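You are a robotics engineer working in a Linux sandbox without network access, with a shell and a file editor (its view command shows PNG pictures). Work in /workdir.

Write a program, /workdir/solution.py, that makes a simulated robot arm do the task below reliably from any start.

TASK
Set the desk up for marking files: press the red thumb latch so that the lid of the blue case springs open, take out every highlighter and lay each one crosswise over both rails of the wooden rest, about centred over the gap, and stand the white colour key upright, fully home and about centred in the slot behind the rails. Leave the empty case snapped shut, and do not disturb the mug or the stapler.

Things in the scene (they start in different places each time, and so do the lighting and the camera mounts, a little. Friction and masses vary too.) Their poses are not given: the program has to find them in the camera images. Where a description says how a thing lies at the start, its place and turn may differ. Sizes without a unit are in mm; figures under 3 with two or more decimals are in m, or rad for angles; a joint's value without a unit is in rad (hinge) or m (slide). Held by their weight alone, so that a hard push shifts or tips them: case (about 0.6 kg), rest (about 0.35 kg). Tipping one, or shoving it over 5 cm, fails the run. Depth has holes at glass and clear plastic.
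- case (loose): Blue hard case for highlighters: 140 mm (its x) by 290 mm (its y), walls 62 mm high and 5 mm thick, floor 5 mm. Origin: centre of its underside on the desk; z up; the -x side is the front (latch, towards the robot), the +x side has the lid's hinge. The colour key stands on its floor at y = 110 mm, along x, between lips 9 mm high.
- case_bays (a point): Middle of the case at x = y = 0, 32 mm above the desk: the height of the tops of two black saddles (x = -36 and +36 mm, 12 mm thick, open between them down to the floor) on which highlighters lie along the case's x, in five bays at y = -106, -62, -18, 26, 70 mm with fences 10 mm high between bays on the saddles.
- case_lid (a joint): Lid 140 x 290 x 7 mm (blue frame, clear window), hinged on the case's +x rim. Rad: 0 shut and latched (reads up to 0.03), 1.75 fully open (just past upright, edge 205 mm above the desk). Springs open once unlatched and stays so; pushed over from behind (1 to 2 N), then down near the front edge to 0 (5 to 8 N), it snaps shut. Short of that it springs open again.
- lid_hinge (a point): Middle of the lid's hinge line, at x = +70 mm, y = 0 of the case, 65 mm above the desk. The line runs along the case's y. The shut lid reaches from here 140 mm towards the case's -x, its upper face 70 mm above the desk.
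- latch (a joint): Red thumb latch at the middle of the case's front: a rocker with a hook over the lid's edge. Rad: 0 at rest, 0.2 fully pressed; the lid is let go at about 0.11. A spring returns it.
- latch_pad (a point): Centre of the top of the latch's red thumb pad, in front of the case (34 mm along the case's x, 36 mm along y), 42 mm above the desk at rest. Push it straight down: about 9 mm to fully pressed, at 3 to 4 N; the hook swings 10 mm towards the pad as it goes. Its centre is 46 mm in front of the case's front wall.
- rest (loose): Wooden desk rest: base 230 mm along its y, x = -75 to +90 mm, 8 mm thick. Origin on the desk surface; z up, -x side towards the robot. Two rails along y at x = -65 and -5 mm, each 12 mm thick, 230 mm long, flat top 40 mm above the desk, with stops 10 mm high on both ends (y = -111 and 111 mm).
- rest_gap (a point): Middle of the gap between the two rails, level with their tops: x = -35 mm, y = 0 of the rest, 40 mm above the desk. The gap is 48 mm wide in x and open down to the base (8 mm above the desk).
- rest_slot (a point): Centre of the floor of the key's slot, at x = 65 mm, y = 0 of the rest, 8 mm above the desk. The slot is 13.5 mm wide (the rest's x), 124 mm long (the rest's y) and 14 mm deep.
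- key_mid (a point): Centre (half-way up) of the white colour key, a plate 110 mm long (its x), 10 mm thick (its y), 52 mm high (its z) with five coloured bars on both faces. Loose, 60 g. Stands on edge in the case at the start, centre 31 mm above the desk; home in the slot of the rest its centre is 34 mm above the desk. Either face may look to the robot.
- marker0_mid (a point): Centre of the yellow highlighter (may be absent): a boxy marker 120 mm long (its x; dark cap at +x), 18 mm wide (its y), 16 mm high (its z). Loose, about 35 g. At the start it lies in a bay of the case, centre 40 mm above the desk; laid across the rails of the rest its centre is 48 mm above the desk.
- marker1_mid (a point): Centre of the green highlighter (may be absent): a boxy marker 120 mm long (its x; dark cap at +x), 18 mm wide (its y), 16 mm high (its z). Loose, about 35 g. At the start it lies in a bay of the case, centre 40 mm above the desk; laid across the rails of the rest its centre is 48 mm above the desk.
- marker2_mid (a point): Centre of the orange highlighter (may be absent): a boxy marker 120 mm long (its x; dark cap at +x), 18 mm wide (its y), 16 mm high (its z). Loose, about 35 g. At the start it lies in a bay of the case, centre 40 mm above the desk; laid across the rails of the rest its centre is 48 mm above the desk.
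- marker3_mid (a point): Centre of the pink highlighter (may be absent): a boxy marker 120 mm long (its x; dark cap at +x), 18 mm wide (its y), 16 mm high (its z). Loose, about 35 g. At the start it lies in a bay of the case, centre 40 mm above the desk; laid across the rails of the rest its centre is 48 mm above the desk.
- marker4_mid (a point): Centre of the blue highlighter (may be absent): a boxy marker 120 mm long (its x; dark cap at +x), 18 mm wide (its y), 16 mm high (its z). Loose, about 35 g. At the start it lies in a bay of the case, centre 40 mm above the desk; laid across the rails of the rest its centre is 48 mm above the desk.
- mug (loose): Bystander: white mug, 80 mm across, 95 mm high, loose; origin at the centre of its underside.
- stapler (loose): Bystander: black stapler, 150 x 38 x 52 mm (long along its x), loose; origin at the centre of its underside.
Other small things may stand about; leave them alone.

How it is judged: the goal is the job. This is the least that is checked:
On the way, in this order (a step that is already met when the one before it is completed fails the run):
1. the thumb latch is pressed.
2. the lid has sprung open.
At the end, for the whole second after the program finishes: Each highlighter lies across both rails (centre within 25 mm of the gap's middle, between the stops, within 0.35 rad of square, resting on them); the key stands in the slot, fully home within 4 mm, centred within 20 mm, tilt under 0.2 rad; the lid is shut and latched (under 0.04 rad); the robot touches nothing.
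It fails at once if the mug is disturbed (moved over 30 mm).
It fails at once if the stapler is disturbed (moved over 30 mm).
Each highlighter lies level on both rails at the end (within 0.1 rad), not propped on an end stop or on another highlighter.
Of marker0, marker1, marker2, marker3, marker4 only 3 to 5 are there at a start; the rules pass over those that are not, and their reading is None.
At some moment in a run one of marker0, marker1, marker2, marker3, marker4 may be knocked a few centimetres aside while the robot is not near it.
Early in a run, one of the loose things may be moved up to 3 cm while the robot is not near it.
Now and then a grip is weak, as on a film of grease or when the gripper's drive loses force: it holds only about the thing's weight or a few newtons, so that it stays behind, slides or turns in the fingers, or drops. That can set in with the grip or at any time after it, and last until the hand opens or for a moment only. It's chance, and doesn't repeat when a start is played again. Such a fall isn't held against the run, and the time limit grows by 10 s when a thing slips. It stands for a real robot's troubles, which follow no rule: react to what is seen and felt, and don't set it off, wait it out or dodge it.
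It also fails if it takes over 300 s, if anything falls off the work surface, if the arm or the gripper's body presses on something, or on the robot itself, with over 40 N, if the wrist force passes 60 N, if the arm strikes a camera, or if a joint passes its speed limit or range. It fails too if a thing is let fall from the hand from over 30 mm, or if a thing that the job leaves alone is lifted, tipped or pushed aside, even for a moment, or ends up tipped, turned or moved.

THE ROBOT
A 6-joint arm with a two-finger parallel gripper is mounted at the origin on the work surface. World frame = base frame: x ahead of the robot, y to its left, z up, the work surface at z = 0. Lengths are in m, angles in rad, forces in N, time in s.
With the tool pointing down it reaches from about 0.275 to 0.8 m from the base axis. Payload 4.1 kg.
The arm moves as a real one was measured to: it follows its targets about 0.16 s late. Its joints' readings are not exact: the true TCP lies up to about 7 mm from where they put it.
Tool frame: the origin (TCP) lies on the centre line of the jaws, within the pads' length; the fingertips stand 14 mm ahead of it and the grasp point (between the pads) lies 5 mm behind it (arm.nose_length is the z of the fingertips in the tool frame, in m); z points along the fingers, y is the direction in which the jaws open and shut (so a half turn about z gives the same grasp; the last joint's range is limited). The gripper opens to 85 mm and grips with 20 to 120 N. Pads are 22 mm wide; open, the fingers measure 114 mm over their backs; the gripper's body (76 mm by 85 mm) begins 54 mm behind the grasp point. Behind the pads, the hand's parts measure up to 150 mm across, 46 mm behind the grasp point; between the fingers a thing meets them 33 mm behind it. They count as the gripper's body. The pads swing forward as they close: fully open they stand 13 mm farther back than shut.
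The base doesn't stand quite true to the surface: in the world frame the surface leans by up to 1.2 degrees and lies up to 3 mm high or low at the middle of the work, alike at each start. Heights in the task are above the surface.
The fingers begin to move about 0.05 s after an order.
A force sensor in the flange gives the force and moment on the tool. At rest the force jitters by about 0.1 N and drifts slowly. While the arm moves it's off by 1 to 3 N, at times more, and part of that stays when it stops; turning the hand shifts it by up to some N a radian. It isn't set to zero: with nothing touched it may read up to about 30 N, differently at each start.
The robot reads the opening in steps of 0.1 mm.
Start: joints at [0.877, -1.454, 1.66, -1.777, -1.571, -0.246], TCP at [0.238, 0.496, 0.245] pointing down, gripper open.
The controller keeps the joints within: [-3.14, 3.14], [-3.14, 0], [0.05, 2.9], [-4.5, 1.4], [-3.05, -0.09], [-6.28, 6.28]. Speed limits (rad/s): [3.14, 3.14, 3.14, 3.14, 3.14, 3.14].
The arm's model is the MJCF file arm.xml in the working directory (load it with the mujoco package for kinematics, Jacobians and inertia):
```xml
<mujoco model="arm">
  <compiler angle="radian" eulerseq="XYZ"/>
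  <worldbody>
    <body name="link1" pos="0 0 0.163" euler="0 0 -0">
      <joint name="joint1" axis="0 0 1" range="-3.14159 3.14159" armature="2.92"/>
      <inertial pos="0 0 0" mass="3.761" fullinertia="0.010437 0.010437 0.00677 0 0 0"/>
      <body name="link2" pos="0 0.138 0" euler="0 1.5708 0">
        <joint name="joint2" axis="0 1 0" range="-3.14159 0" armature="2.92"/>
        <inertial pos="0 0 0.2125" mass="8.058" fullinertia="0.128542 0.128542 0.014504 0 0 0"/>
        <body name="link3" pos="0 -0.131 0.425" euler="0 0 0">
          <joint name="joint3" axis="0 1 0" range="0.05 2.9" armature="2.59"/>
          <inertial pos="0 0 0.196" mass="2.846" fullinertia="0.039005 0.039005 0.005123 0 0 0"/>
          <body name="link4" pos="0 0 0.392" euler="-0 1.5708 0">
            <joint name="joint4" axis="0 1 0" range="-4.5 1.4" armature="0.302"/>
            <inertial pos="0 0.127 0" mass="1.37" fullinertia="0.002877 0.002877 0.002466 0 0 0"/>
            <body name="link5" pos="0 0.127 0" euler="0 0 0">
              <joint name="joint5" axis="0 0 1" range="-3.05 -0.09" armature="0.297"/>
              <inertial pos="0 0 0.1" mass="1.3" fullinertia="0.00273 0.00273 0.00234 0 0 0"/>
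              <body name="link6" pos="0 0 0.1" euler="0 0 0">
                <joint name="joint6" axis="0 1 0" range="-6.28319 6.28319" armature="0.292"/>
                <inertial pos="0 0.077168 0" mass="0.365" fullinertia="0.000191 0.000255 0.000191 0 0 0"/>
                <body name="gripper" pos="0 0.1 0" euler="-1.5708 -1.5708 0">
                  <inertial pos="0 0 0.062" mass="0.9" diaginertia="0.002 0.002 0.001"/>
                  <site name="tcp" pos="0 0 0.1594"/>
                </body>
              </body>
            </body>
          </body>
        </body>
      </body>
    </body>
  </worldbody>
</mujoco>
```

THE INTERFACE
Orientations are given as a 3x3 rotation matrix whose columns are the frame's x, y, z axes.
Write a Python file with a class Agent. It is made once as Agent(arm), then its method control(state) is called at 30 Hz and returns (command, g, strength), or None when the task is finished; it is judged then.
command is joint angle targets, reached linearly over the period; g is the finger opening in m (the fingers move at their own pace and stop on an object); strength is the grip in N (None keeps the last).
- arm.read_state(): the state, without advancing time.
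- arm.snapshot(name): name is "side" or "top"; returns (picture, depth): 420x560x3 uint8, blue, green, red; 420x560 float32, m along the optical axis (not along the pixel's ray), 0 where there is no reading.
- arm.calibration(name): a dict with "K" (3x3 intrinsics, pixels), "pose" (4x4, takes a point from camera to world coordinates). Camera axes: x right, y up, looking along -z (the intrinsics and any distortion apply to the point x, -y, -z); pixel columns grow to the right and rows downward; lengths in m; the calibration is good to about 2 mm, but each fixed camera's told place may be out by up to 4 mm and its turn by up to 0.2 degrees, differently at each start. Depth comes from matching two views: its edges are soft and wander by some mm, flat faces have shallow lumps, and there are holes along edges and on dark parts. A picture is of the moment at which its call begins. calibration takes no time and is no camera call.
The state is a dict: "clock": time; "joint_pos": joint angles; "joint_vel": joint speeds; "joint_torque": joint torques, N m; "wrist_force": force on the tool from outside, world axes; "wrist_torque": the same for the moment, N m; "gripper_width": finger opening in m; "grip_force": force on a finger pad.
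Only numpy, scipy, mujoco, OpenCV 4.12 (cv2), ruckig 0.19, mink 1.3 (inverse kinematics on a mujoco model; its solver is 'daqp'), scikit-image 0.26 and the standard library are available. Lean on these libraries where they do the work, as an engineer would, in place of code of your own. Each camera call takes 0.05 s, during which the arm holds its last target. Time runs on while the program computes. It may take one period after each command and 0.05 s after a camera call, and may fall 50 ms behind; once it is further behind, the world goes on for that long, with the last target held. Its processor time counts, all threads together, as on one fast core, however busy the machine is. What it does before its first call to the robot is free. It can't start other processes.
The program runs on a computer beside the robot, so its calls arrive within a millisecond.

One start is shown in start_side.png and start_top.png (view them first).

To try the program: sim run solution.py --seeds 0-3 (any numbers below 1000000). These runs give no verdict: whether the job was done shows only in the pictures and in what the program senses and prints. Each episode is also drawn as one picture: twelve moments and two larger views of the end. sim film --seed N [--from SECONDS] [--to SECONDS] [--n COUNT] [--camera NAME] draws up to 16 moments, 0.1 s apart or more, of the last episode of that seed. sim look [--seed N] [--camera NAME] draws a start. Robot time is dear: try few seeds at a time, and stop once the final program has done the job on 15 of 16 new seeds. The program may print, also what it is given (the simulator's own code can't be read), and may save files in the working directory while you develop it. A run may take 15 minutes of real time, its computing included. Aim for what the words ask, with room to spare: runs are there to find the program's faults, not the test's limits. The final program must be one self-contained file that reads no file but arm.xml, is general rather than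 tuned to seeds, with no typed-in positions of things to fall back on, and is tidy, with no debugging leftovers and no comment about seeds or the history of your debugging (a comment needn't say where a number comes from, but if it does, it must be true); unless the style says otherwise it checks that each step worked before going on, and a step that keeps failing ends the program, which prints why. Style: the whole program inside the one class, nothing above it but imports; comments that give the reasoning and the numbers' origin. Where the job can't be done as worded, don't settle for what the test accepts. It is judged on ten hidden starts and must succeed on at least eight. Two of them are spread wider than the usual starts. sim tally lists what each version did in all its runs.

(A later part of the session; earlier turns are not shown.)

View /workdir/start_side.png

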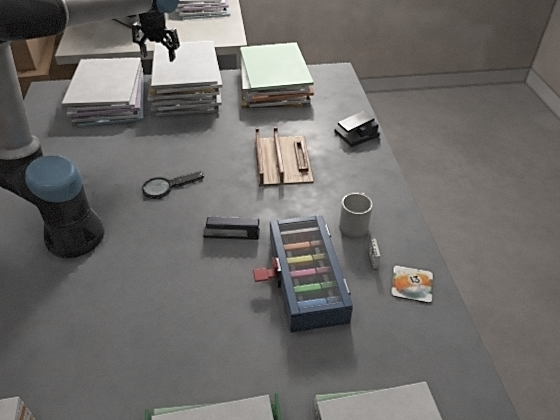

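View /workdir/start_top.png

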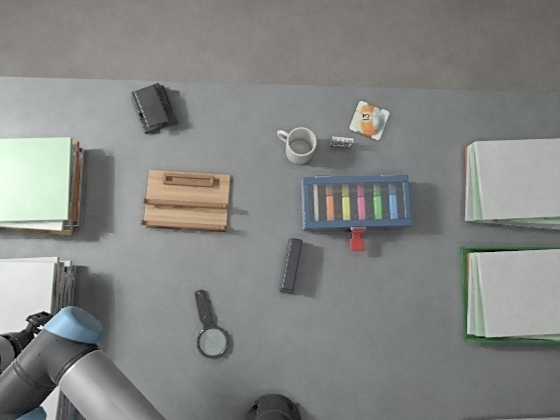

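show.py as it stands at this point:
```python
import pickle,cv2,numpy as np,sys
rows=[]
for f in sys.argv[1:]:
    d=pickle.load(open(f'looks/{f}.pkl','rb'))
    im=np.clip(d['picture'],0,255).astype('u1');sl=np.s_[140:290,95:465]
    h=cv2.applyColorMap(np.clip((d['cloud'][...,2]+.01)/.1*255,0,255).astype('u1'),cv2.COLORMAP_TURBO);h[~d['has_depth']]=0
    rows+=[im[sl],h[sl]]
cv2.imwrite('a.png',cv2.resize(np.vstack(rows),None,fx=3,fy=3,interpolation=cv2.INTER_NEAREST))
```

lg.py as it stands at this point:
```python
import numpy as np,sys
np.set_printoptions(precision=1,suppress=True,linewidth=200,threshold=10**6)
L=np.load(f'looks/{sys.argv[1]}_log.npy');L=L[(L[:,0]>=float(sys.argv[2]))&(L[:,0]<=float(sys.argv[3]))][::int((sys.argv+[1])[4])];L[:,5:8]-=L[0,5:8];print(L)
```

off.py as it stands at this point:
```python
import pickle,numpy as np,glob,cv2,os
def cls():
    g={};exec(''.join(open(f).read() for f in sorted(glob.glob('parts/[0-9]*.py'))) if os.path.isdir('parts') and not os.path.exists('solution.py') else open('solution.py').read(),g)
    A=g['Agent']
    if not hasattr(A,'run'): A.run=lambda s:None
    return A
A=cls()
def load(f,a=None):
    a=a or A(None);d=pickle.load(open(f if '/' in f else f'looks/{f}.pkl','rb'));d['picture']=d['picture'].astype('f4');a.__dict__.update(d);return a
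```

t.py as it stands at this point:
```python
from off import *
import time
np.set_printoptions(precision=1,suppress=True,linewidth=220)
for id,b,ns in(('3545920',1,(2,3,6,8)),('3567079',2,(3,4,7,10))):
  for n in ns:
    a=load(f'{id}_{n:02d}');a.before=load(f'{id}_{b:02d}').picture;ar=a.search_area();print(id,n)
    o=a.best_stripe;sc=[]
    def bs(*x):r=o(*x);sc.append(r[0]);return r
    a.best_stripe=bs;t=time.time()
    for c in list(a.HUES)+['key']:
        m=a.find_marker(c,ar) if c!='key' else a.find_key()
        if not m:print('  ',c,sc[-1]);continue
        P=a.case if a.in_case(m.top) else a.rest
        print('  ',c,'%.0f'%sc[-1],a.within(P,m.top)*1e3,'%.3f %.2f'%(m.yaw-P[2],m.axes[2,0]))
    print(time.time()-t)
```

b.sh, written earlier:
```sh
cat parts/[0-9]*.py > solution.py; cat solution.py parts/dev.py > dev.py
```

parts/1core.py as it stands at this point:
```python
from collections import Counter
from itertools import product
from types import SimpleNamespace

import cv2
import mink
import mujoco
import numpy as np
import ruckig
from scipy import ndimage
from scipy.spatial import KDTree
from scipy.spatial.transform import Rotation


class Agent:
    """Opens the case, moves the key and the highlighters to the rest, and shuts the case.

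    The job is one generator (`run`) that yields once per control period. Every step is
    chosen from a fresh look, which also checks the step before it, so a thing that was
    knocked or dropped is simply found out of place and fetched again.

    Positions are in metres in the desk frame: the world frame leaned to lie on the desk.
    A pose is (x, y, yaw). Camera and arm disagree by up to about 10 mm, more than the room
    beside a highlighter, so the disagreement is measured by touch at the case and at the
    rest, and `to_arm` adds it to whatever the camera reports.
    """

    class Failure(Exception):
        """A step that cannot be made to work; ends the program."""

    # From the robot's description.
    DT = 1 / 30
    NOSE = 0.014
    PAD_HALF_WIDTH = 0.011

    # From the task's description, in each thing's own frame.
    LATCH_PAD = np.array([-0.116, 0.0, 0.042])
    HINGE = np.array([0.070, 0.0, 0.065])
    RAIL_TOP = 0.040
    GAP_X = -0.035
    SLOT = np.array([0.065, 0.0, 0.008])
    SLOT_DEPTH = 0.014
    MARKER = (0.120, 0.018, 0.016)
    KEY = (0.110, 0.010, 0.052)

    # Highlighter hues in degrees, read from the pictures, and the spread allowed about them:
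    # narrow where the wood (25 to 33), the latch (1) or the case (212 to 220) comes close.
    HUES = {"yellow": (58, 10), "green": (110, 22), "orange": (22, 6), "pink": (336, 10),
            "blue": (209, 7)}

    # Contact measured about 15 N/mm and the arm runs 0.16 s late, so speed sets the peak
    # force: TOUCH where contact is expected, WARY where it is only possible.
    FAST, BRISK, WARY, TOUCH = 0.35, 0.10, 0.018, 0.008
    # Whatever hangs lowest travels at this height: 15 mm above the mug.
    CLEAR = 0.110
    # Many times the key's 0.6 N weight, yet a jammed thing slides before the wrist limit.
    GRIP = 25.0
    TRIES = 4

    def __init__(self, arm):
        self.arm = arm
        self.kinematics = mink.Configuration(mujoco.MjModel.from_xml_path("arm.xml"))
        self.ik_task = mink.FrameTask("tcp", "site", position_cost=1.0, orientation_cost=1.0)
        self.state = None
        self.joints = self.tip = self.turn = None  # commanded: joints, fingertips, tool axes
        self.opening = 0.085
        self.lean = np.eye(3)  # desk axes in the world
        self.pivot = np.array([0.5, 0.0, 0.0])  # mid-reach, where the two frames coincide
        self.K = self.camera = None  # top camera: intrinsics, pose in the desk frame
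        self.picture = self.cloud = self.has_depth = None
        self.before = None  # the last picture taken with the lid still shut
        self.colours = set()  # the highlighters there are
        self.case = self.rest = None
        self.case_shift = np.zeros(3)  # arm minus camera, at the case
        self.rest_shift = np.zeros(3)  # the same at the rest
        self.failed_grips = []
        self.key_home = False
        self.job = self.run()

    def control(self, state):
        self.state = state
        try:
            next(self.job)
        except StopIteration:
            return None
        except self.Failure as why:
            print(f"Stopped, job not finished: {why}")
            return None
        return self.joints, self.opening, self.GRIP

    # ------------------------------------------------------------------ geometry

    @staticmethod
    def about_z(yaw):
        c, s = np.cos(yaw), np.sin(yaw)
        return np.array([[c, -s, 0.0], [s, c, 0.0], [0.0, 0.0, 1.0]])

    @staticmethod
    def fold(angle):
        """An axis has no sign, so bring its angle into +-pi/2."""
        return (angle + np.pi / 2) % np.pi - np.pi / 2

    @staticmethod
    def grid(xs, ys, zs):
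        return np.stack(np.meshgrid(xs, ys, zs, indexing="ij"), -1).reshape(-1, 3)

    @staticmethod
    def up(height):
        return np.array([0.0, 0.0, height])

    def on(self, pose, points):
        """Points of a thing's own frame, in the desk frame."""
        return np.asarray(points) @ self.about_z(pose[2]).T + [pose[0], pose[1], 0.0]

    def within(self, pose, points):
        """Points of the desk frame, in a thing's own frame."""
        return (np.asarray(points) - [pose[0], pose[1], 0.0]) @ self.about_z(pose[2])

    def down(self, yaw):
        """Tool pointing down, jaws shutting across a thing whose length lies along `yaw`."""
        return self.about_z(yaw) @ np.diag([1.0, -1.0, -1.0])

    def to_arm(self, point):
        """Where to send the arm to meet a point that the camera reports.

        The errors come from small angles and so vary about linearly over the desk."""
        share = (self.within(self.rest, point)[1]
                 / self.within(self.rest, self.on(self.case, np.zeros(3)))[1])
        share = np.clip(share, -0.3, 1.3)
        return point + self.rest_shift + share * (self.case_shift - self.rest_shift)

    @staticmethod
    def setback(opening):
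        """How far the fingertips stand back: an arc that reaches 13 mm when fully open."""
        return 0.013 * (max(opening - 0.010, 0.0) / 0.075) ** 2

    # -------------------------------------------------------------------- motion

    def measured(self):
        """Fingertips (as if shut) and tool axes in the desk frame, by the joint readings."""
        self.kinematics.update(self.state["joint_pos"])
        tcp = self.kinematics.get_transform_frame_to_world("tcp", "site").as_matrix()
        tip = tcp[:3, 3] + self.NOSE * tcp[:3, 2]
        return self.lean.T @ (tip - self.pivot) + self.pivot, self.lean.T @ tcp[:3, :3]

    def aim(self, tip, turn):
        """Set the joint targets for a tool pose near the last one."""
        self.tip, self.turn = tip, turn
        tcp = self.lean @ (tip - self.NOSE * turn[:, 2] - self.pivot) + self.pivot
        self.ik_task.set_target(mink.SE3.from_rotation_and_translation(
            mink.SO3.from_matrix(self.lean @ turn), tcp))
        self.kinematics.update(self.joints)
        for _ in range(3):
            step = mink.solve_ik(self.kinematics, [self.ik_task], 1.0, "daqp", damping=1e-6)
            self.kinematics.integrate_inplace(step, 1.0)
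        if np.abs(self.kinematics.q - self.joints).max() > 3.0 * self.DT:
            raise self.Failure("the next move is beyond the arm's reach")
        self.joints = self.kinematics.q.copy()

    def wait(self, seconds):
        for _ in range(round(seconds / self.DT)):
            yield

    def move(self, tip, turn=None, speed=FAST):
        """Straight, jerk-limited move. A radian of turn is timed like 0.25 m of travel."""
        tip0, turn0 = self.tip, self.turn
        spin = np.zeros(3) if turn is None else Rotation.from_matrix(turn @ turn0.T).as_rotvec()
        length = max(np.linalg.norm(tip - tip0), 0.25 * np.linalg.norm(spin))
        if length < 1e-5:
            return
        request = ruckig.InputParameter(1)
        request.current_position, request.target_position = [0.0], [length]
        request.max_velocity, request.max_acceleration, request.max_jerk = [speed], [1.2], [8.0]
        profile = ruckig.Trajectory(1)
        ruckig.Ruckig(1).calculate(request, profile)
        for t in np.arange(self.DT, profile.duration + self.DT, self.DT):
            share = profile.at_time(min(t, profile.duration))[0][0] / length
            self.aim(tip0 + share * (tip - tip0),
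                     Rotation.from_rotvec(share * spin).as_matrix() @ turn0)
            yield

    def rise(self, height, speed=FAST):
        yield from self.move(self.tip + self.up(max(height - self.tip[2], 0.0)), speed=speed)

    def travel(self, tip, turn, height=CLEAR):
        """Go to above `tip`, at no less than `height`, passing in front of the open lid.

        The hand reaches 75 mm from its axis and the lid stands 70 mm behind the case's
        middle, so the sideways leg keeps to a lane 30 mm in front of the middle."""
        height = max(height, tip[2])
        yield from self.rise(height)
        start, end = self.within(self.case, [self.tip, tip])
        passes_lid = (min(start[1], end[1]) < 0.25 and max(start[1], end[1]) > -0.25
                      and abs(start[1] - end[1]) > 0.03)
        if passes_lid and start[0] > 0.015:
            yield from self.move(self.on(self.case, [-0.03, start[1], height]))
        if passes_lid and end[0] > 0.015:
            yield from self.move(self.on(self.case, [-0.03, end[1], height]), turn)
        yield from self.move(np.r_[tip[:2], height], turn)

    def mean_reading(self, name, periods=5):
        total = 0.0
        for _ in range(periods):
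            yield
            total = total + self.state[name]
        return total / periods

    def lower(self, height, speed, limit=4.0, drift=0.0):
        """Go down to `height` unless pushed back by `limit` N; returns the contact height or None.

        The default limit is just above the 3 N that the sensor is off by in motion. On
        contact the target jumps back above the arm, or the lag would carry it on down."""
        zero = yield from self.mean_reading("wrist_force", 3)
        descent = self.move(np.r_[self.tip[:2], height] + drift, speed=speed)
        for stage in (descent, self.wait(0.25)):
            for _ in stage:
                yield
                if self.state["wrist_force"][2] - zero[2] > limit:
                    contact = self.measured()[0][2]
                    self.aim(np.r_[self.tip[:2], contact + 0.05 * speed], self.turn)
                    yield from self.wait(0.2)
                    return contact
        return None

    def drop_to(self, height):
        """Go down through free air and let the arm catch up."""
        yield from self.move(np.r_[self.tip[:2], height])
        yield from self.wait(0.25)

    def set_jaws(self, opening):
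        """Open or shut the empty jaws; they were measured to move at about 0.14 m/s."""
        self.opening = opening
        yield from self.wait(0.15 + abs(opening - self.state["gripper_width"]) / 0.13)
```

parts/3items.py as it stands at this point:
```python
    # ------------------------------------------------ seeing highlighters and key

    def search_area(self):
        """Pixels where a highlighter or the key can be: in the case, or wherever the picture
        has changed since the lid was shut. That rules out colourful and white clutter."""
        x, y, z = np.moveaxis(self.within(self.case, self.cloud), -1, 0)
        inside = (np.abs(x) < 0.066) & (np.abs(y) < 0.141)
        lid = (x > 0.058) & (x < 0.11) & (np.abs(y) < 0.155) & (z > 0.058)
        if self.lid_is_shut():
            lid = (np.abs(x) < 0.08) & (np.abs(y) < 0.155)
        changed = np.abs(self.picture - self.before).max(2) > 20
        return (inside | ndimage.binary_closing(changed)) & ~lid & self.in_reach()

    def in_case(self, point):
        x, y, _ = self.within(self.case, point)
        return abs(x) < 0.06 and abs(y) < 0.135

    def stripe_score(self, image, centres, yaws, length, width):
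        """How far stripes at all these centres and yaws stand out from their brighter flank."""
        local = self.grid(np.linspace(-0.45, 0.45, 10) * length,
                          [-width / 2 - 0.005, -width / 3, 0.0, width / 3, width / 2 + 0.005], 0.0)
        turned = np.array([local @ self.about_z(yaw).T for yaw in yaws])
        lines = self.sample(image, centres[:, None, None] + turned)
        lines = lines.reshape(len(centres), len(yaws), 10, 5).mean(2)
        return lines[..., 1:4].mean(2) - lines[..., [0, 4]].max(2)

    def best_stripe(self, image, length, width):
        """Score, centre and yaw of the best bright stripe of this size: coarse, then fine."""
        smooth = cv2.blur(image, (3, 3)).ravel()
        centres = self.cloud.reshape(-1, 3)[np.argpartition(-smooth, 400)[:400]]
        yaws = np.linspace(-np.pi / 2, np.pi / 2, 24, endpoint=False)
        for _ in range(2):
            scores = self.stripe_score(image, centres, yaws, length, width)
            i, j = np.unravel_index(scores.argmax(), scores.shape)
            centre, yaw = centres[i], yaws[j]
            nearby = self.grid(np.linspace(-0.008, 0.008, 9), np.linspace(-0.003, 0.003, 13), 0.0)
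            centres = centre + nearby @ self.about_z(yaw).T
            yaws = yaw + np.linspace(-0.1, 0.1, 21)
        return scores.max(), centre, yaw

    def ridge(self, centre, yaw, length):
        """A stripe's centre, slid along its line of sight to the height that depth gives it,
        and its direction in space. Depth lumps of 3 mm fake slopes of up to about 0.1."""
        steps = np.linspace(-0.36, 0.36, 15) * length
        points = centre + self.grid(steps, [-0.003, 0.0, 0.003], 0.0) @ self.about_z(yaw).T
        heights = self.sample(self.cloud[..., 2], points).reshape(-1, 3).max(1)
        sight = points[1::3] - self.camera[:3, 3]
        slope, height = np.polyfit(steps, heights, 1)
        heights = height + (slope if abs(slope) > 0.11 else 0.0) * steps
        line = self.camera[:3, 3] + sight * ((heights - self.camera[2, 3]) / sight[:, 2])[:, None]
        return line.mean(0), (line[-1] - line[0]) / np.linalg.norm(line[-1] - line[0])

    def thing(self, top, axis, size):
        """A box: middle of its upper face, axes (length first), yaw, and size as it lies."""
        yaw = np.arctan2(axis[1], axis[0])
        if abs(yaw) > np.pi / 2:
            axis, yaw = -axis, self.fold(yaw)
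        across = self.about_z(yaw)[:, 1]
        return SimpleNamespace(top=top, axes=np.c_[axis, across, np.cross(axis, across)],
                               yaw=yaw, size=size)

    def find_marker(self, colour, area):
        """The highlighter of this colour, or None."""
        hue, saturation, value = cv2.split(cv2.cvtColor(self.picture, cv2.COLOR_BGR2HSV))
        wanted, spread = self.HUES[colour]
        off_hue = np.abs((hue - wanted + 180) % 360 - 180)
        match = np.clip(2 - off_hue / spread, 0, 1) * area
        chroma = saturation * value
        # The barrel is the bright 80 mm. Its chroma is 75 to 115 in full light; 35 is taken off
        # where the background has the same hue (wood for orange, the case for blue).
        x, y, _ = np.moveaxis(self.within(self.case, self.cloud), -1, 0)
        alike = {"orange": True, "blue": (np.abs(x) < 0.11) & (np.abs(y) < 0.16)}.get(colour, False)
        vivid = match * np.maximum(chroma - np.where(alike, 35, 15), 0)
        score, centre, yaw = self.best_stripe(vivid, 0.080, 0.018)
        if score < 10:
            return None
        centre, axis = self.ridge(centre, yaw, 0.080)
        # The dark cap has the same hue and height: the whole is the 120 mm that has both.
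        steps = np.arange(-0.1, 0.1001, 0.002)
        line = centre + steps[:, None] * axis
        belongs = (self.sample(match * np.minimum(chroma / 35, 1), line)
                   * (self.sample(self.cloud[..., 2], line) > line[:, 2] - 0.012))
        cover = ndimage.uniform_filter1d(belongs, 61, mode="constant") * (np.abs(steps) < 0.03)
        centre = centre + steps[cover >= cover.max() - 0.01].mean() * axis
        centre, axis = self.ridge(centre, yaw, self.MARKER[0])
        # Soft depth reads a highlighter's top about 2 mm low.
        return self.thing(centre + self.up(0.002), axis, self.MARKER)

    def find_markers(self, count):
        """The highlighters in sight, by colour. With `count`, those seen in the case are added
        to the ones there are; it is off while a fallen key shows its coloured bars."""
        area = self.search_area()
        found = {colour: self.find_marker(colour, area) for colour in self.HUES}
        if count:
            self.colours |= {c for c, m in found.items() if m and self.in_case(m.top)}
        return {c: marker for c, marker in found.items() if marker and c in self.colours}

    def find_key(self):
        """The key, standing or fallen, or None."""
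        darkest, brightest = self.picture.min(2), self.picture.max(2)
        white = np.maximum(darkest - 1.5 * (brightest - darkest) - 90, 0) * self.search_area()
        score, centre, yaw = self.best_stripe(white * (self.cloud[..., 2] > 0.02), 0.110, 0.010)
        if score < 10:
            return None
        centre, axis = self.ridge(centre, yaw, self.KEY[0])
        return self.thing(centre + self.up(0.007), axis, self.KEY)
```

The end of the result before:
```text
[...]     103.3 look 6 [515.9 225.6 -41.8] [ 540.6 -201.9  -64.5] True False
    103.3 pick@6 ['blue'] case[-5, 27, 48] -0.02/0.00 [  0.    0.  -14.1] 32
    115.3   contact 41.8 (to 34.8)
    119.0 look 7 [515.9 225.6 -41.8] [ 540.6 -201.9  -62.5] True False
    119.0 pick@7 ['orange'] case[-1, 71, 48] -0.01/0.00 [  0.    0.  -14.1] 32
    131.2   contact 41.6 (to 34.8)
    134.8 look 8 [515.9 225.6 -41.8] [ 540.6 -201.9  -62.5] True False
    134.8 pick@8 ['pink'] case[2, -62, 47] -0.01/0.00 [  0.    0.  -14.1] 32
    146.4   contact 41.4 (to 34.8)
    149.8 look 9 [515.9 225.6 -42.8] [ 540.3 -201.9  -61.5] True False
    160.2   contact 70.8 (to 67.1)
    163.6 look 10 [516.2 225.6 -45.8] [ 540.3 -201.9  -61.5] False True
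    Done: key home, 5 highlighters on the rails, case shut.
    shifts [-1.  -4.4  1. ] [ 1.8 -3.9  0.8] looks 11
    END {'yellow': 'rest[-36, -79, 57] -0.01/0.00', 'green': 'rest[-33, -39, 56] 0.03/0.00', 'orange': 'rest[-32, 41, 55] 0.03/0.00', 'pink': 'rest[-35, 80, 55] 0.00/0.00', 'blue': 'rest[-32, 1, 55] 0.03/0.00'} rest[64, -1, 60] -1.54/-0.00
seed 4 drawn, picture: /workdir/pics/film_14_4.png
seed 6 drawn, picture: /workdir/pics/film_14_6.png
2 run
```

```bash
cd /workdir; python show.py 3567079_09 3931821_03; python lg.py 3567079 188 201 8; python lg.py 3931821 35 38 3
```

View /workdir/a.png

```text
[[188.  441.3 175.7 152.3 138.4   0.    0.    0.   32.   32.    0. ]
 [188.3 502.8 243.8 133.5 119.8   0.6   0.6   1.6  32.   32.    0. ]
 [188.6 557.6 304.9 116.1 110.2   1.1   1.6  -1.6  32.   32.    0. ]
 [188.8 574.9 324.8 110.1 103.9  -0.2   0.4  -0.4  32.   32.    0. ]
 [189.1 576.  326.   91.2  69.2   0.6   0.7   0.   32.   32.    0. ]
 [189.4 575.8 325.9  68.3  66.7  -0.3   0.6  -0.8  32.   32.    0. ]
 [189.6 575.9 325.9  66.7  66.6  -0.5  -0.2  -0.1  32.   32.    0. ]
 [189.9 575.9 326.   65.2  62.1   0.1   0.2  -0.1  32.   32.    0. ]
 [190.2 575.9 326.   60.6  57.3   1.1   0.3  -0.3  32.   32.    0. ]
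 [190.4 575.9 325.9  55.8  52.5   0.4  -0.4   0.3  32.   32.    0. ]
 [190.7 575.9 325.9  51.   47.7  -0.1   0.5  -0.   32.   32.    0. ]
 [191.  575.9 325.9  46.2  42.9  -0.5   0.1  -0.2  32.   32.    0. ]
 [191.2 575.9 325.9  41.4  38.1  -0.7   0.6   0.3  32.   32.    0. ]
 [191.5 575.9 325.9  36.6  35.    0.6  -0.2  -0.4  32.   32.    0. ]
 [191.8 575.9 325.9  35.1  35.    0.2  -0.    0.1   0.   32.    0. ]
 [192.  575.9 325.9  35.1  35.    0.4  -0.3   1.4   0.   17.4  25. ]
 [192.3 575.9 325.9  35.1  35.    0.5  -0.9   1.    0.   17.7  12.8]
 [192.6 575.7 325.8  36.   46.7   0.6  -0.1  -1.7   0.   17.7  12.5]
 [192.8 576.  326.   51.6  55.   -0.4   0.7   0.9   0.   17.7  12.5]
 [193.1 575.8 325.9  54.9  58.2  -0.6   0.3  -0.9   0.   17.7  12.5]
 [193.4 575.7 325.9  70.3  99.1  -0.4  -0.   -1.2   0.   17.7  12.5]
 [193.6 576.1 326.1 105.1 110.   -0.    0.9   0.5   0.   17.7  12.5]
 [193.9 574.7 321.4 109.8 110.    0.4   2.2  -0.7   0.   17.7  12.5]
 [194.2 562.5 267.2 110.1 110.   -0.5   0.9  -0.7   0.   17.7  12.5]
 [194.4 542.1 178.7 110.2 110.   -1.7   2.3  -0.9   0.   17.7  12.5]
 [194.7 520.6  87.9 110.2 110.    1.3  -0.6   0.1   0.   17.7  12.5]
 [195.  499.2  -2.3 110.1 110.   -0.5   0.4   0.2   0.   17.7  12.5]
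 [195.2 484.2 -62.8 110.  110.   -0.9  -0.5   0.3   0.   17.7  12.5]
 [195.5 484.4 -71.8 109.9 110.   -1.1   0.4  -0.2   0.   17.7  12.5]
 [195.8 518.4 -77.4 110.2 110.   -0.2   0.3  -0.7   0.   17.7  12.5]
 [196.  538.  -80.2 109.8 103.9   0.   -0.3  -1.7   0.   17.7  12.5]
 [196.3 539.4 -80.5  90.9  68.2  -0.7   0.9  -1.1   0.   17.7  12.5]
 [196.6 539.1 -80.4  67.1  65.3   0.1   0.   -1.8   0.   17.7  12.5]
 [196.8 539.2 -80.4  65.3  65.2   0.2   0.6  -0.7   0.   17.7  12.5]
 [197.1 539.2 -80.4  63.8  60.7  -0.4   0.4  -0.7   0.   17.7  12.5]
 [197.4 539.2 -80.4  59.2  55.9  -0.    0.5  -0.5   0.   17.7  12.5]
 [197.6 539.2 -80.4  54.4  51.1  -0.3   0.8  -0.4   0.   17.7  12.5]
 [197.9 539.1 -80.4  49.7  48.3  -0.3   0.7  -0.9   0.   17.7  12.5]
 [198.2 539.2 -80.4  48.3  48.3  -0.2   0.2  -0.7   0.   17.7  12.5]
 [198.4 539.2 -80.4  48.1  46.9   0.1   0.2  -0.4   0.   17.7  12.5]
 [198.7 539.2 -80.4  46.2  44.8  -0.1   0.6  -1.    0.   17.7  12.5]
 [199.  539.2 -80.4  44.1  42.7  -0.1   0.3  -0.7   0.   17.7  12.5]
 [199.2 539.3 -80.4  42.1  40.5  -0.9  -0.2   0.9   0.   17.7  13.2]
 [199.5 539.3 -80.4  40.   38.4  -0.3   0.5   0.7   0.   17.7  14.2]
 [199.8 539.3 -80.4  37.8  36.3  -0.5   0.6   1.5   0.   17.7  12.7]
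 [200.  539.3 -80.4  35.8  35.3  -1.    1.1   0.8   0.   17.8  12.6]
 [200.3 539.3 -80.4  35.4  35.3  -0.9   0.2   0.4  25.8  19.1   0. ]
 [200.6 539.2 -80.4  35.3  35.7  -1.1   0.4   0.2  25.8  25.8   0. ]
 [200.8 539.  -80.4  41.4  57.4  -0.2   0.4   0.1  25.8  25.8   0. ]]
[[ 35.  397.  223.3  48.2  46.7   0.    0.    0.    0.    0.    0. ]
 [ 35.1 397.  223.3  47.4  45.9   0.4   0.2  -0.2   0.    0.    0. ]
 [ 35.2 397.  223.3  46.6  45.1   0.3   0.6   0.1   0.    0.    0. ]
 [ 35.3 397.  223.3  45.8  44.3  -0.1   0.5  -0.1   0.    0.    0. ]
 [ 35.4 397.  223.3  45.   43.5   0.2   0.7  -0.3   0.    0.    0. ]
 [ 35.5 397.  223.3  44.2  42.7   0.3   1.   -0.6   0.    0.    0. ]
 [ 35.6 397.  223.3  43.4  41.9  -0.1   0.4   0.9   0.    0.    0.9]
 [ 35.7 396.9 223.3  42.6  41.1  -1.9   0.1   2.6   0.    0.    1.4]
 [ 35.8 396.9 223.3  41.8  40.3  -2.    0.3   2.5   0.    0.    1.5]
 [ 35.9 396.9 223.3  41.   39.5  -1.7   0.6   2.6   0.    0.    1.5]
 [ 36.  396.9 223.3  40.2  38.7  -2.1   0.9   3.    0.    0.    1.6]
 [ 36.1 396.9 223.3  39.4  37.9  -2.1   0.8   2.9   0.    0.    1.6]
 [ 36.2 396.9 223.4  38.6  39.3  -2.4   0.8   3.7   0.   -0.    1.8]
 [ 36.3 396.9 223.3  38.7  39.3  -2.6   0.7   2.9   0.   -0.    1.7]
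 [ 36.4 397.  223.3  39.1  39.3  -1.5   0.4   2.7   0.   -0.    1.6]
 [ 36.5 397.  223.3  39.3  39.   -0.9   0.5   2.6   0.   -0.    1.4]
 [ 36.6 397.  223.3  39.3  38.2  -0.9   0.3   2.7   0.   -0.    1.5]
 [ 36.7 396.9 223.4  38.9  37.5   0.5   0.9   2.7   0.   -0.    1.3]
 [ 36.8 396.8 223.4  38.2  36.7   0.3   0.4   2.6   0.   -0.    1.4]
 [ 36.9 396.6 223.4  37.5  35.9   0.4   1.    2.9   0.   -0.    1.4]
 [ 37.  396.4 223.4  36.8  35.2   1.    0.2   3.    0.   -0.    1.5]
 [ 37.1 396.2 223.4  36.   34.4   1.3   0.2   2.8   0.   -0.    1.5]
 [ 37.2 396.  223.4  35.3  33.7   1.4   0.4   2.8   0.   -0.    1.5]
 [ 37.3 395.9 223.4  34.6  32.9   1.6  -0.2   6.2   0.   -0.    3.2]
 [ 37.4 395.9 223.5  34.2  34.7  -0.9  -0.9  12.9   0.   -0.    6.9]
 [ 37.5 395.8 223.5  34.6  34.7   2.2  -0.5   7.1   0.   -0.    3.4]
 [ 37.6 395.5 223.4  34.9  34.7   2.3  -0.    2.8   0.   -0.    1.3]
 [ 37.7 395.4 223.4  35.   34.7   2.3   0.    2.5   0.   -0.    1.3]
 [ 37.8 395.4 223.4  35.   34.7   2.3  -0.2   2.5   0.   -0.    1.3]
 [ 37.9 395.4 223.4  35.1  34.7   2.4  -0.2   2.4   0.   -0.    1.3]]
```

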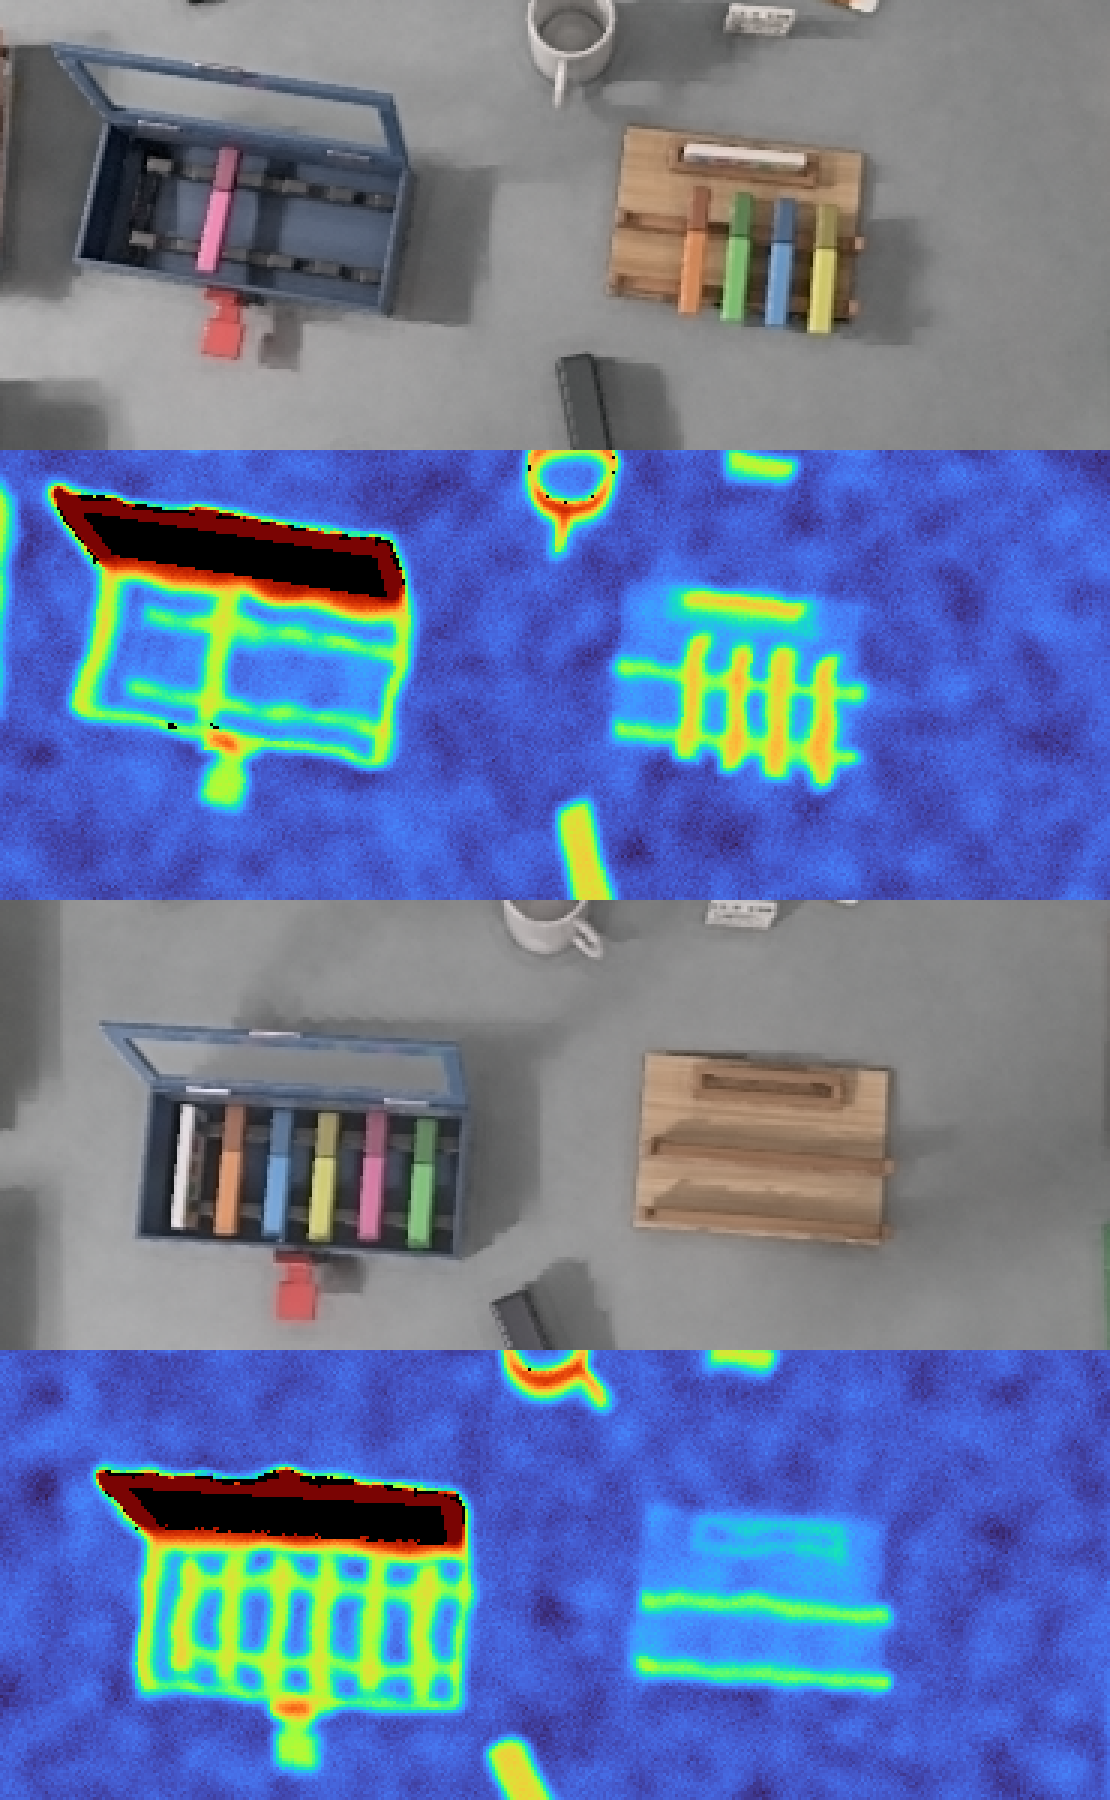

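```bash
cd /workdir; cat > ed.py <<'E'
def sub(f,*prs):
    s=open('parts/'+f).read()
    for a,b in zip(prs[::2],prs[1::2]):
        assert a in s,a
        s=s.replace(a,b)
    open('parts/'+f,'w').write(s)
def meth(f,name,new):
    import re
    s=open('parts/'+f).read()
    i=s.index('    def %s('%name);m=re.search(r'\n\n(?=    (def |@|# ---)|$)|\n$',s[i:])
    open('parts/'+f,'w').write(s[:i]+new.strip('\n')+s[i+m.start():])
E
python - <<'E'
from ed import *
meth('3items.py','ridge','''
    def ridge(self, centre, yaw, length, reads_low):
        """A stripe's centre, slid along its line of sight to its true height, and its direction.

        Soft depth reads narrow tops low, and its lumps fake slopes of up to about 0.1."""
        steps = np.linspace(-0.38, 0.38, 19) * length
        across = np.linspace(-0.005, 0.005, 5)
        points = centre + self.grid(steps, across, 0.0) @ self.about_z(yaw).T
        heights = self.sample(self.cloud[..., 2], points).reshape(-1, 5).max(1) + reads_low
        slope = stats.siegelslopes(heights, steps).slope
        rises = steps * (slope if abs(slope) > 0.11 else 0.0)
        heights = np.median(heights - rises) + rises
        sight = points[2::5] - self.camera[:3, 3]
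        line = self.camera[:3, 3] + sight * ((heights - self.camera[2, 3]) / sight[:, 2])[:, None]
        return line.mean(0), (line[-1] - line[0]) / np.linalg.norm(line[-1] - line[0])
''')
sub('1core.py','import ndimage','import ndimage, stats')
sub('3items.py',"0, 1) * area\n","0, 1)\n","vivid = match *","vivid = area * match *",
"self.ridge(centre, yaw, 0.080)","self.ridge(centre, yaw, 0.070, 0.002)",
"""        belongs = (self.sample(match * np.minimum(chroma / 35, 1), line)
                   * (self.sample(self.cloud[..., 2], line) > line[:, 2] - 0.012))
""","""        sunk = np.minimum(line[:, 2], centre[2]) - self.sample(self.cloud[..., 2], line)
        belongs = (self.sample(match * np.minimum(chroma / 35, 1), line)
                   * np.interp(sunk, [0.008, 0.022], [1, 0]))
""",
"""        centre, axis = self.ridge(centre, yaw, self.MARKER[0])
        # Soft depth reads a highlighter's top about 2 mm low.
        return self.thing(centre + self.up(0.002), axis, self.MARKER)""","""        return self.thing(*self.ridge(centre, yaw, self.MARKER[0], 0.002), self.MARKER)""",
"""        centre, axis = self.ridge(centre, yaw, self.KEY[0])
        return self.thing(centre + self.up(0.007), axis, self.KEY)""","""        return self.thing(*self.ridge(centre, yaw, self.KEY[0], 0.007), self.KEY)""")
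E
sh b.sh
cat > t.py <<'E'
from off import *
import sys
np.set_printoptions(precision=1,suppress=True,linewidth=220)
for id in sys.argv[1:]:
  bef=None
  for f in sorted(glob.glob(f'looks/{id}_??.pkl')):
    a=load(f)
    if a.lid_is_shut() and not a.case_shift.any(): bef=a.picture;continue
    a.before=bef;ar=a.search_area();o=f[6:-4]
    for c in list(a.HUES)+['key']:
        m=a.find_marker(c,ar) if c!='key' else a.find_key()
        if not m:continue
        P=a.case if a.in_case(m.top) else a.rest
        o+=' |%s %3.0f %4.0f %2.0f %.2f'%(c[0],*a.within(P,m.top)*1e3,a.fold(m.yaw-P[2]))+(' S%.2f'%m.axes[2,0] if abs(m.axes[2,0])>.01 else '')
    print(o)
E
python t.py 3567079 3931821;python lg.py 3931821 83.2 84.5 2
cat > parts/dropkey.py <<'E'
    VERB=False
    dropped=0
    def put_in_slot(s,*a):
        g=Base.put_in_slot(s,*a)
        if not s.dropped:
            s.dropped=1
            n={'3707767':3,'3640521':35,'3783753':48,'3654353':62}.get(s.id,int(s.id)%75)
            for i,_ in zip(range(n),g): yield
            s.say('INJECT',n);s.opening=.02
            for i,_ in zip(range(10),g): yield
            s.opening=0
        return (yield from g)
E
cat dev.py parts/dropkey.py > dev2.py; cat >> dev2.py <<'E'
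    def move_key(s,*a):
        yield from Base.move_key(s,*a);yield from s.look();raise s.Failure('x')
E
sim run dev2.py --seeds 0,2,3,5
```

```text
3567079_03 |y   1 -106 52 0.00 |g   0  -20 50 -0.01 |o  -2  -61 48 0.01 |p   1   26 47 -0.01 |b   1   68 50 0.00 |k  -3  111 56 0.01
3567079_04 |y   0 -106 52 0.00 |g   1  -20 49 -0.01 |o  -2  -61 48 0.01 |p   2   26 48 -0.01 |b   2   68 50 0.00 |k  -3  111 56 0.01
3567079_05 |y  -2 -106 51 -0.01 |g   1  -17 49 0.00 |o  -3  -61 48 0.01 |p   2   27 49 0.02 |b   2   69 50 0.01 |k  64    6 60 -1.54
3567079_06 |y -38  -78 58 0.02 |g   1  -18 49 -0.00 |o  -3  -61 48 0.01 |p   2   27 48 0.02 |b   2   69 49 0.01 |k  63    6 61 -1.55
3567079_07 |y -38  -79 57 0.00 |g   1  -18 49 -0.00 |o  -3  -61 49 0.01 |p   2   27 48 0.01 |b -34  -39 56 -0.01 |k  63    5 60 -1.55
3567079_08 |y -38  -78 58 -0.00 |g -34    1 57 -0.02 |o  -3  -61 48 0.01 |p   2   27 48 0.01 |b -34  -39 56 -0.02 |k  63    3 60 -1.55
3567079_09 |y -37  -78 58 0.01 |g -32    1 58 0.00 |o -28   39 55 -0.01 |p   2   26 49 -0.00 |b -35  -39 56 0.00 |k  63    5 60 -1.55
3567079_10 |y -36  -78 57 -0.01 |g -32    1 57 -0.00 |o -14   40 55 -0.02 |p   2   26 49 -0.00 |b -34  -38 56 -0.00 |k  63    5 60 -1.55
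3567079_11 |y -37  -78 57 -0.00 |g -32   -0 57 -0.03 |o -37   39 55 -0.01 |p   2   26 49 0.01 |b -34  -39 55 -0.00 |k  63    5 59 -1.55
3567079_12 |y -37  -78 57 0.01 |g -33    1 57 -0.01 |o -36   41 55 0.01 |p -35   81 55 0.02 |b -34  -38 56 -0.00 |k  63    6 60 -1.55
3567079_13 |y -36  -79 57 -0.02 |g -33    0 58 -0.01 |o -36   41 56 0.01 |p -37   81 54 0.02 |b -35  -39 56 -0.00 |k  63    5 59 -1.55
3567079_14 |y -36  -79 57 0.01 |g -35    1 57 -0.01 |o -32  -39 56 0.01 |p -31   40 55 -0.00 |b -35   81 55 -0.00 |k  64    0 60 -1.55
3931821_02 |y  -4  -18 49 -0.01 |g  -3 -107 48 0.02 |o  -1   69 49 0.02 |p   2  -62 47 -0.00 |b  -2   25 47 -0.00 |k  -2  110 57 -0.01
3931821_03 |y  -4  -17 49 0.00 |g  -4 -106 49 0.02 |o  -2   69 48 0.00 |p   1  -61 47 0.01 |b  -2   25 47 -0.01 |k   0  111 56 -0.01
3931821_04 |y  -2  -18 49 0.00 |g  -3 -105 48 0.01 |o  -2   70 47 -0.01 |p   3  -62 48 0.00 |b  -4   26 47 -0.03 |k  63    2 59 -1.53
3931821_05 |y -36  -78 57 0.01 |g  -2 -106 48 -0.01 |o  -3   71 47 0.00 |p   2  -62 47 -0.01 |b  -1   26 47 -0.03 |k  62    5 61 -1.53
3931821_06 |y -36  -79 57 -0.02 |g -34  -39 56 0.03 |o  -3   70 48 0.00 |p   1  -62 47 -0.01 |b  -4   26 48 -0.02 |k  62    5 60 -1.53
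3931821_07 |y -36  -78 57 0.02 |g -34  -39 55 0.03 |o  -2   70 48 -0.01 |p   2  -62 47 -0.01 |b -33    1 55 0.01 |k  62    1 61 -1.54
3931821_08 |y -37  -78 57 0.02 |g -35  -39 55 0.04 |o -33   40 54 -0.01 |p   2  -62 47 -0.01 |b -32    1 56 0.01 |k  62    0 60 -1.54
3931821_09 |y -37  -79 57 -0.02 |g -33  -39 55 0.04 |o -33   41 54 0.02 |p -35   81 55 0.00 |b -32    1 56 0.02 |k  62    0 59 -1.54
3931821_10 |y -35  -79 57 -0.01 |g -33  -39 56 0.03 |o -33   41 54 0.03 |p -35   81 55 0.00 |b -32    1 55 0.03 |k  62    0 60 -1.54
[[  83.2  499.  -284.    49.8   47.9    0.     0.     0.     0.    17.1   31.1]
 [  83.3  498.9 -284.    48.8   47.9   -0.4    0.3    0.7    0.    17.1   31.1]
 [  83.3  498.9 -284.    48.2   47.9   -0.4   -0.2    0.5    0.    17.1   31.1]
 [  83.4  498.9 -284.    48.    47.9   -0.2    0.3    0.5    0.    17.1   31.1]
 [  83.5  498.9 -284.    47.9   47.9   -0.4    0.     0.7    0.    17.1   31.1]
 [  83.5  498.9 -284.    47.9   47.9   -0.3   -0.     0.5    0.    17.1   31.1]
 [  83.6  498.9 -284.    47.8   47.8   -0.6    0.1    0.4    0.    17.1   31.1]
 [  83.7  499.  -284.    47.8   47.3   -0.3    0.2    0.1    0.    17.1   31.1]
 [  83.8  499.  -284.    47.7   46.8   -0.6    0.3    0.5    0.    17.1   31.1]
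 [  83.8  499.  -284.    47.5   46.2   -0.2    0.     0.     0.    17.1   31.1]
 [  83.9  499.  -284.    47.1   45.7   -0.5   -0.1    0.1    0.    17.1   31.1]
 [  84.   499.  -284.    46.6   45.2   -0.    -0.4    0.1    0.    17.1   31.1]
 [  84.   499.  -284.    46.1   44.6   -0.3   -1.1    0.4    0.    17.1   31.1]
 [  84.1  499.  -284.    45.5   44.1   -0.4   -0.4    2.2    0.    17.1   31.4]
 [  84.2  499.1 -284.2   45.2   45.6   -1.4    0.3    6.3    0.    17.1   31.9]
 [  84.2  499.3 -284.3   45.1   45.6   -1.2    0.2    8.6    0.    17.1   32.2]
 [  84.3  499.2 -284.3   45.4   45.6    0.8   -0.6    2.6    0.    17.1   31.5]
 [  84.3  499.1 -284.2   45.5   45.6    0.9   -0.5    0.9   25.1   17.1   31.4]
 [  84.4  499.  -284.1   45.6   45.6    0.2    0.1    0.4   25.1   18.5    0. ]
 [  84.5  499.  -284.1   45.6   45.6   -0.1   -0.2    0.3   25.1   24.9    0. ]]
seed 0: ran (64.73 s, 0.58 s of it while the program computed)
  peaks (forces smoothed over 0.04 s; joint_speed as a share of its limit): {'wrist_N': 12.0, 'joint_speed': 0.68}
  printed:
    id 3707767
    2.8 look 0 [ 532.8  278.8 -196.2] [ 541.7 -122.9   90. ] False True
    48.1 pick@3 (0.11, 0.01, 0.052) case[-4, 110, 60] 0.00/0.00 [  0.   0. -22.] 24
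    54.8 INJECT 3
    The key slipped out; looking for it.
    shifts [-5.4 -5.8  1.3] [-3.1 -5.3  0.7] looks 5
    END {'yellow': 'case[-5, -62, 48] -0.00/0.00', 'orange': 'case[-6, 26, 49] 0.01/0.00', 'blue': 'case[-4, 69, 48] -0.01/0.00'} case[-4, 110, 60] 0.01/0.00
    Stopped, job not finished: x
seed 2: ran (65.23 s, 0.75 s of it while the program computed)
  peaks (forces smoothed over 0.04 s; joint_speed as a share of its limit): {'wrist_N': 10.94, 'joint_speed': 0.61}
  printed:
    id 3640521
    2.8 look 0 [ 496.2  320.8 -164.5] [ 513.6  -93.2 -179.4] False True
    48.5 pick@3 (0.11, 0.01, 0.052) case[-3, 110, 58] -0.00/0.00 [  0.   0. -22.] 24
    56.3 INJECT 35
    The key slipped out; looking for it.
    shifts [-4.4 -3.7  1. ] [-1.8 -2.7  1.6] looks 5
    END {'yellow': 'case[3, 69, 47] -0.01/0.00', 'green': 'case[-1, 26, 50] 0.02/0.00', 'orange': 'case[0, -106, 48] -0.00/0.00', 'blue': 'case[8, -18, 47] 0.02/0.00'} case[-3, 110, 58] -0.00/0.00
    Stopped, job not finished: x
seed 3: ran (64.88 s, 0.62 s of it while the program computed)
  peaks (forces smoothed over 0.04 s; joint_speed as a share of its limit): {'wrist_N': 12.68, 'joint_speed': 0.57}
  printed:
    id 3783753
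    2.8 look 0 [ 526.1 -250.    32.3] [ 525.6  178.1 -134.4] False True
    49.4 pick@3 (0.11, 0.01, 0.052) case[1, 111, 55] 0.01/0.00 [  0.   0. -22.] 20
    57.0 INJECT 48
    The key slipped out; looking for it.
    shifts [ 0.3 -2.5  1.6] [-3.7 -1.4  1.7] looks 5
    END {'yellow': 'case[-4, -105, 49] -0.02/0.00', 'orange': 'case[-1, 71, 48] -0.00/0.00', 'pink': 'case[6, 27, 48] 0.03/0.00', 'blue': 'case[-1, -58, 49] 0.02/0.00'} case[1, 110, 55] 0.01/0.00
    Stopped, job not finished: x
seed 5: ran (65.63 s, 0.48 s of it while the program computed)
  peaks (forces smoothed over 0.04 s; joint_speed as a share of its limit): {'wrist_N': 11.4, 'joint_speed': 0.55}
  printed:
    id 3654353
    2.7 look 0 [ 551.8 -235.3  -87.4] [ 595.8  230.  -187.5] False True
    49.4 pick@3 (0.11, 0.01, 0.052) case[1, 110, 56] -0.00/0.00 [  0.   0. -22.] 24
    57.5 INJECT 62
    The key slipped out; looking for it.
    shifts [-0.7 -5.   1.4] [-2.3 -4.   2. ] looks 5
    END {'yellow': 'case[2, 70, 47] 0.02/0.00', 'orange': 'case[-4, 29, 49] 0.04/0.00', 'pink': 'case[2, -104, 50] 0.02/0.00', 'blue': 'case[1, -16, 48] 0.02/0.00'} case[1, 110, 56] -0.00/0.00
    Stopped, job not finished: x
seed 0 drawn, picture: /workdir/pics/film_18_0.png
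seed 2 drawn, picture: /workdir/pics/film_18_2.png
seed 3 drawn, picture: /workdir/pics/film_18_3.png
seed 5 drawn, picture: /workdir/pics/film_18_5.png
4 run
```

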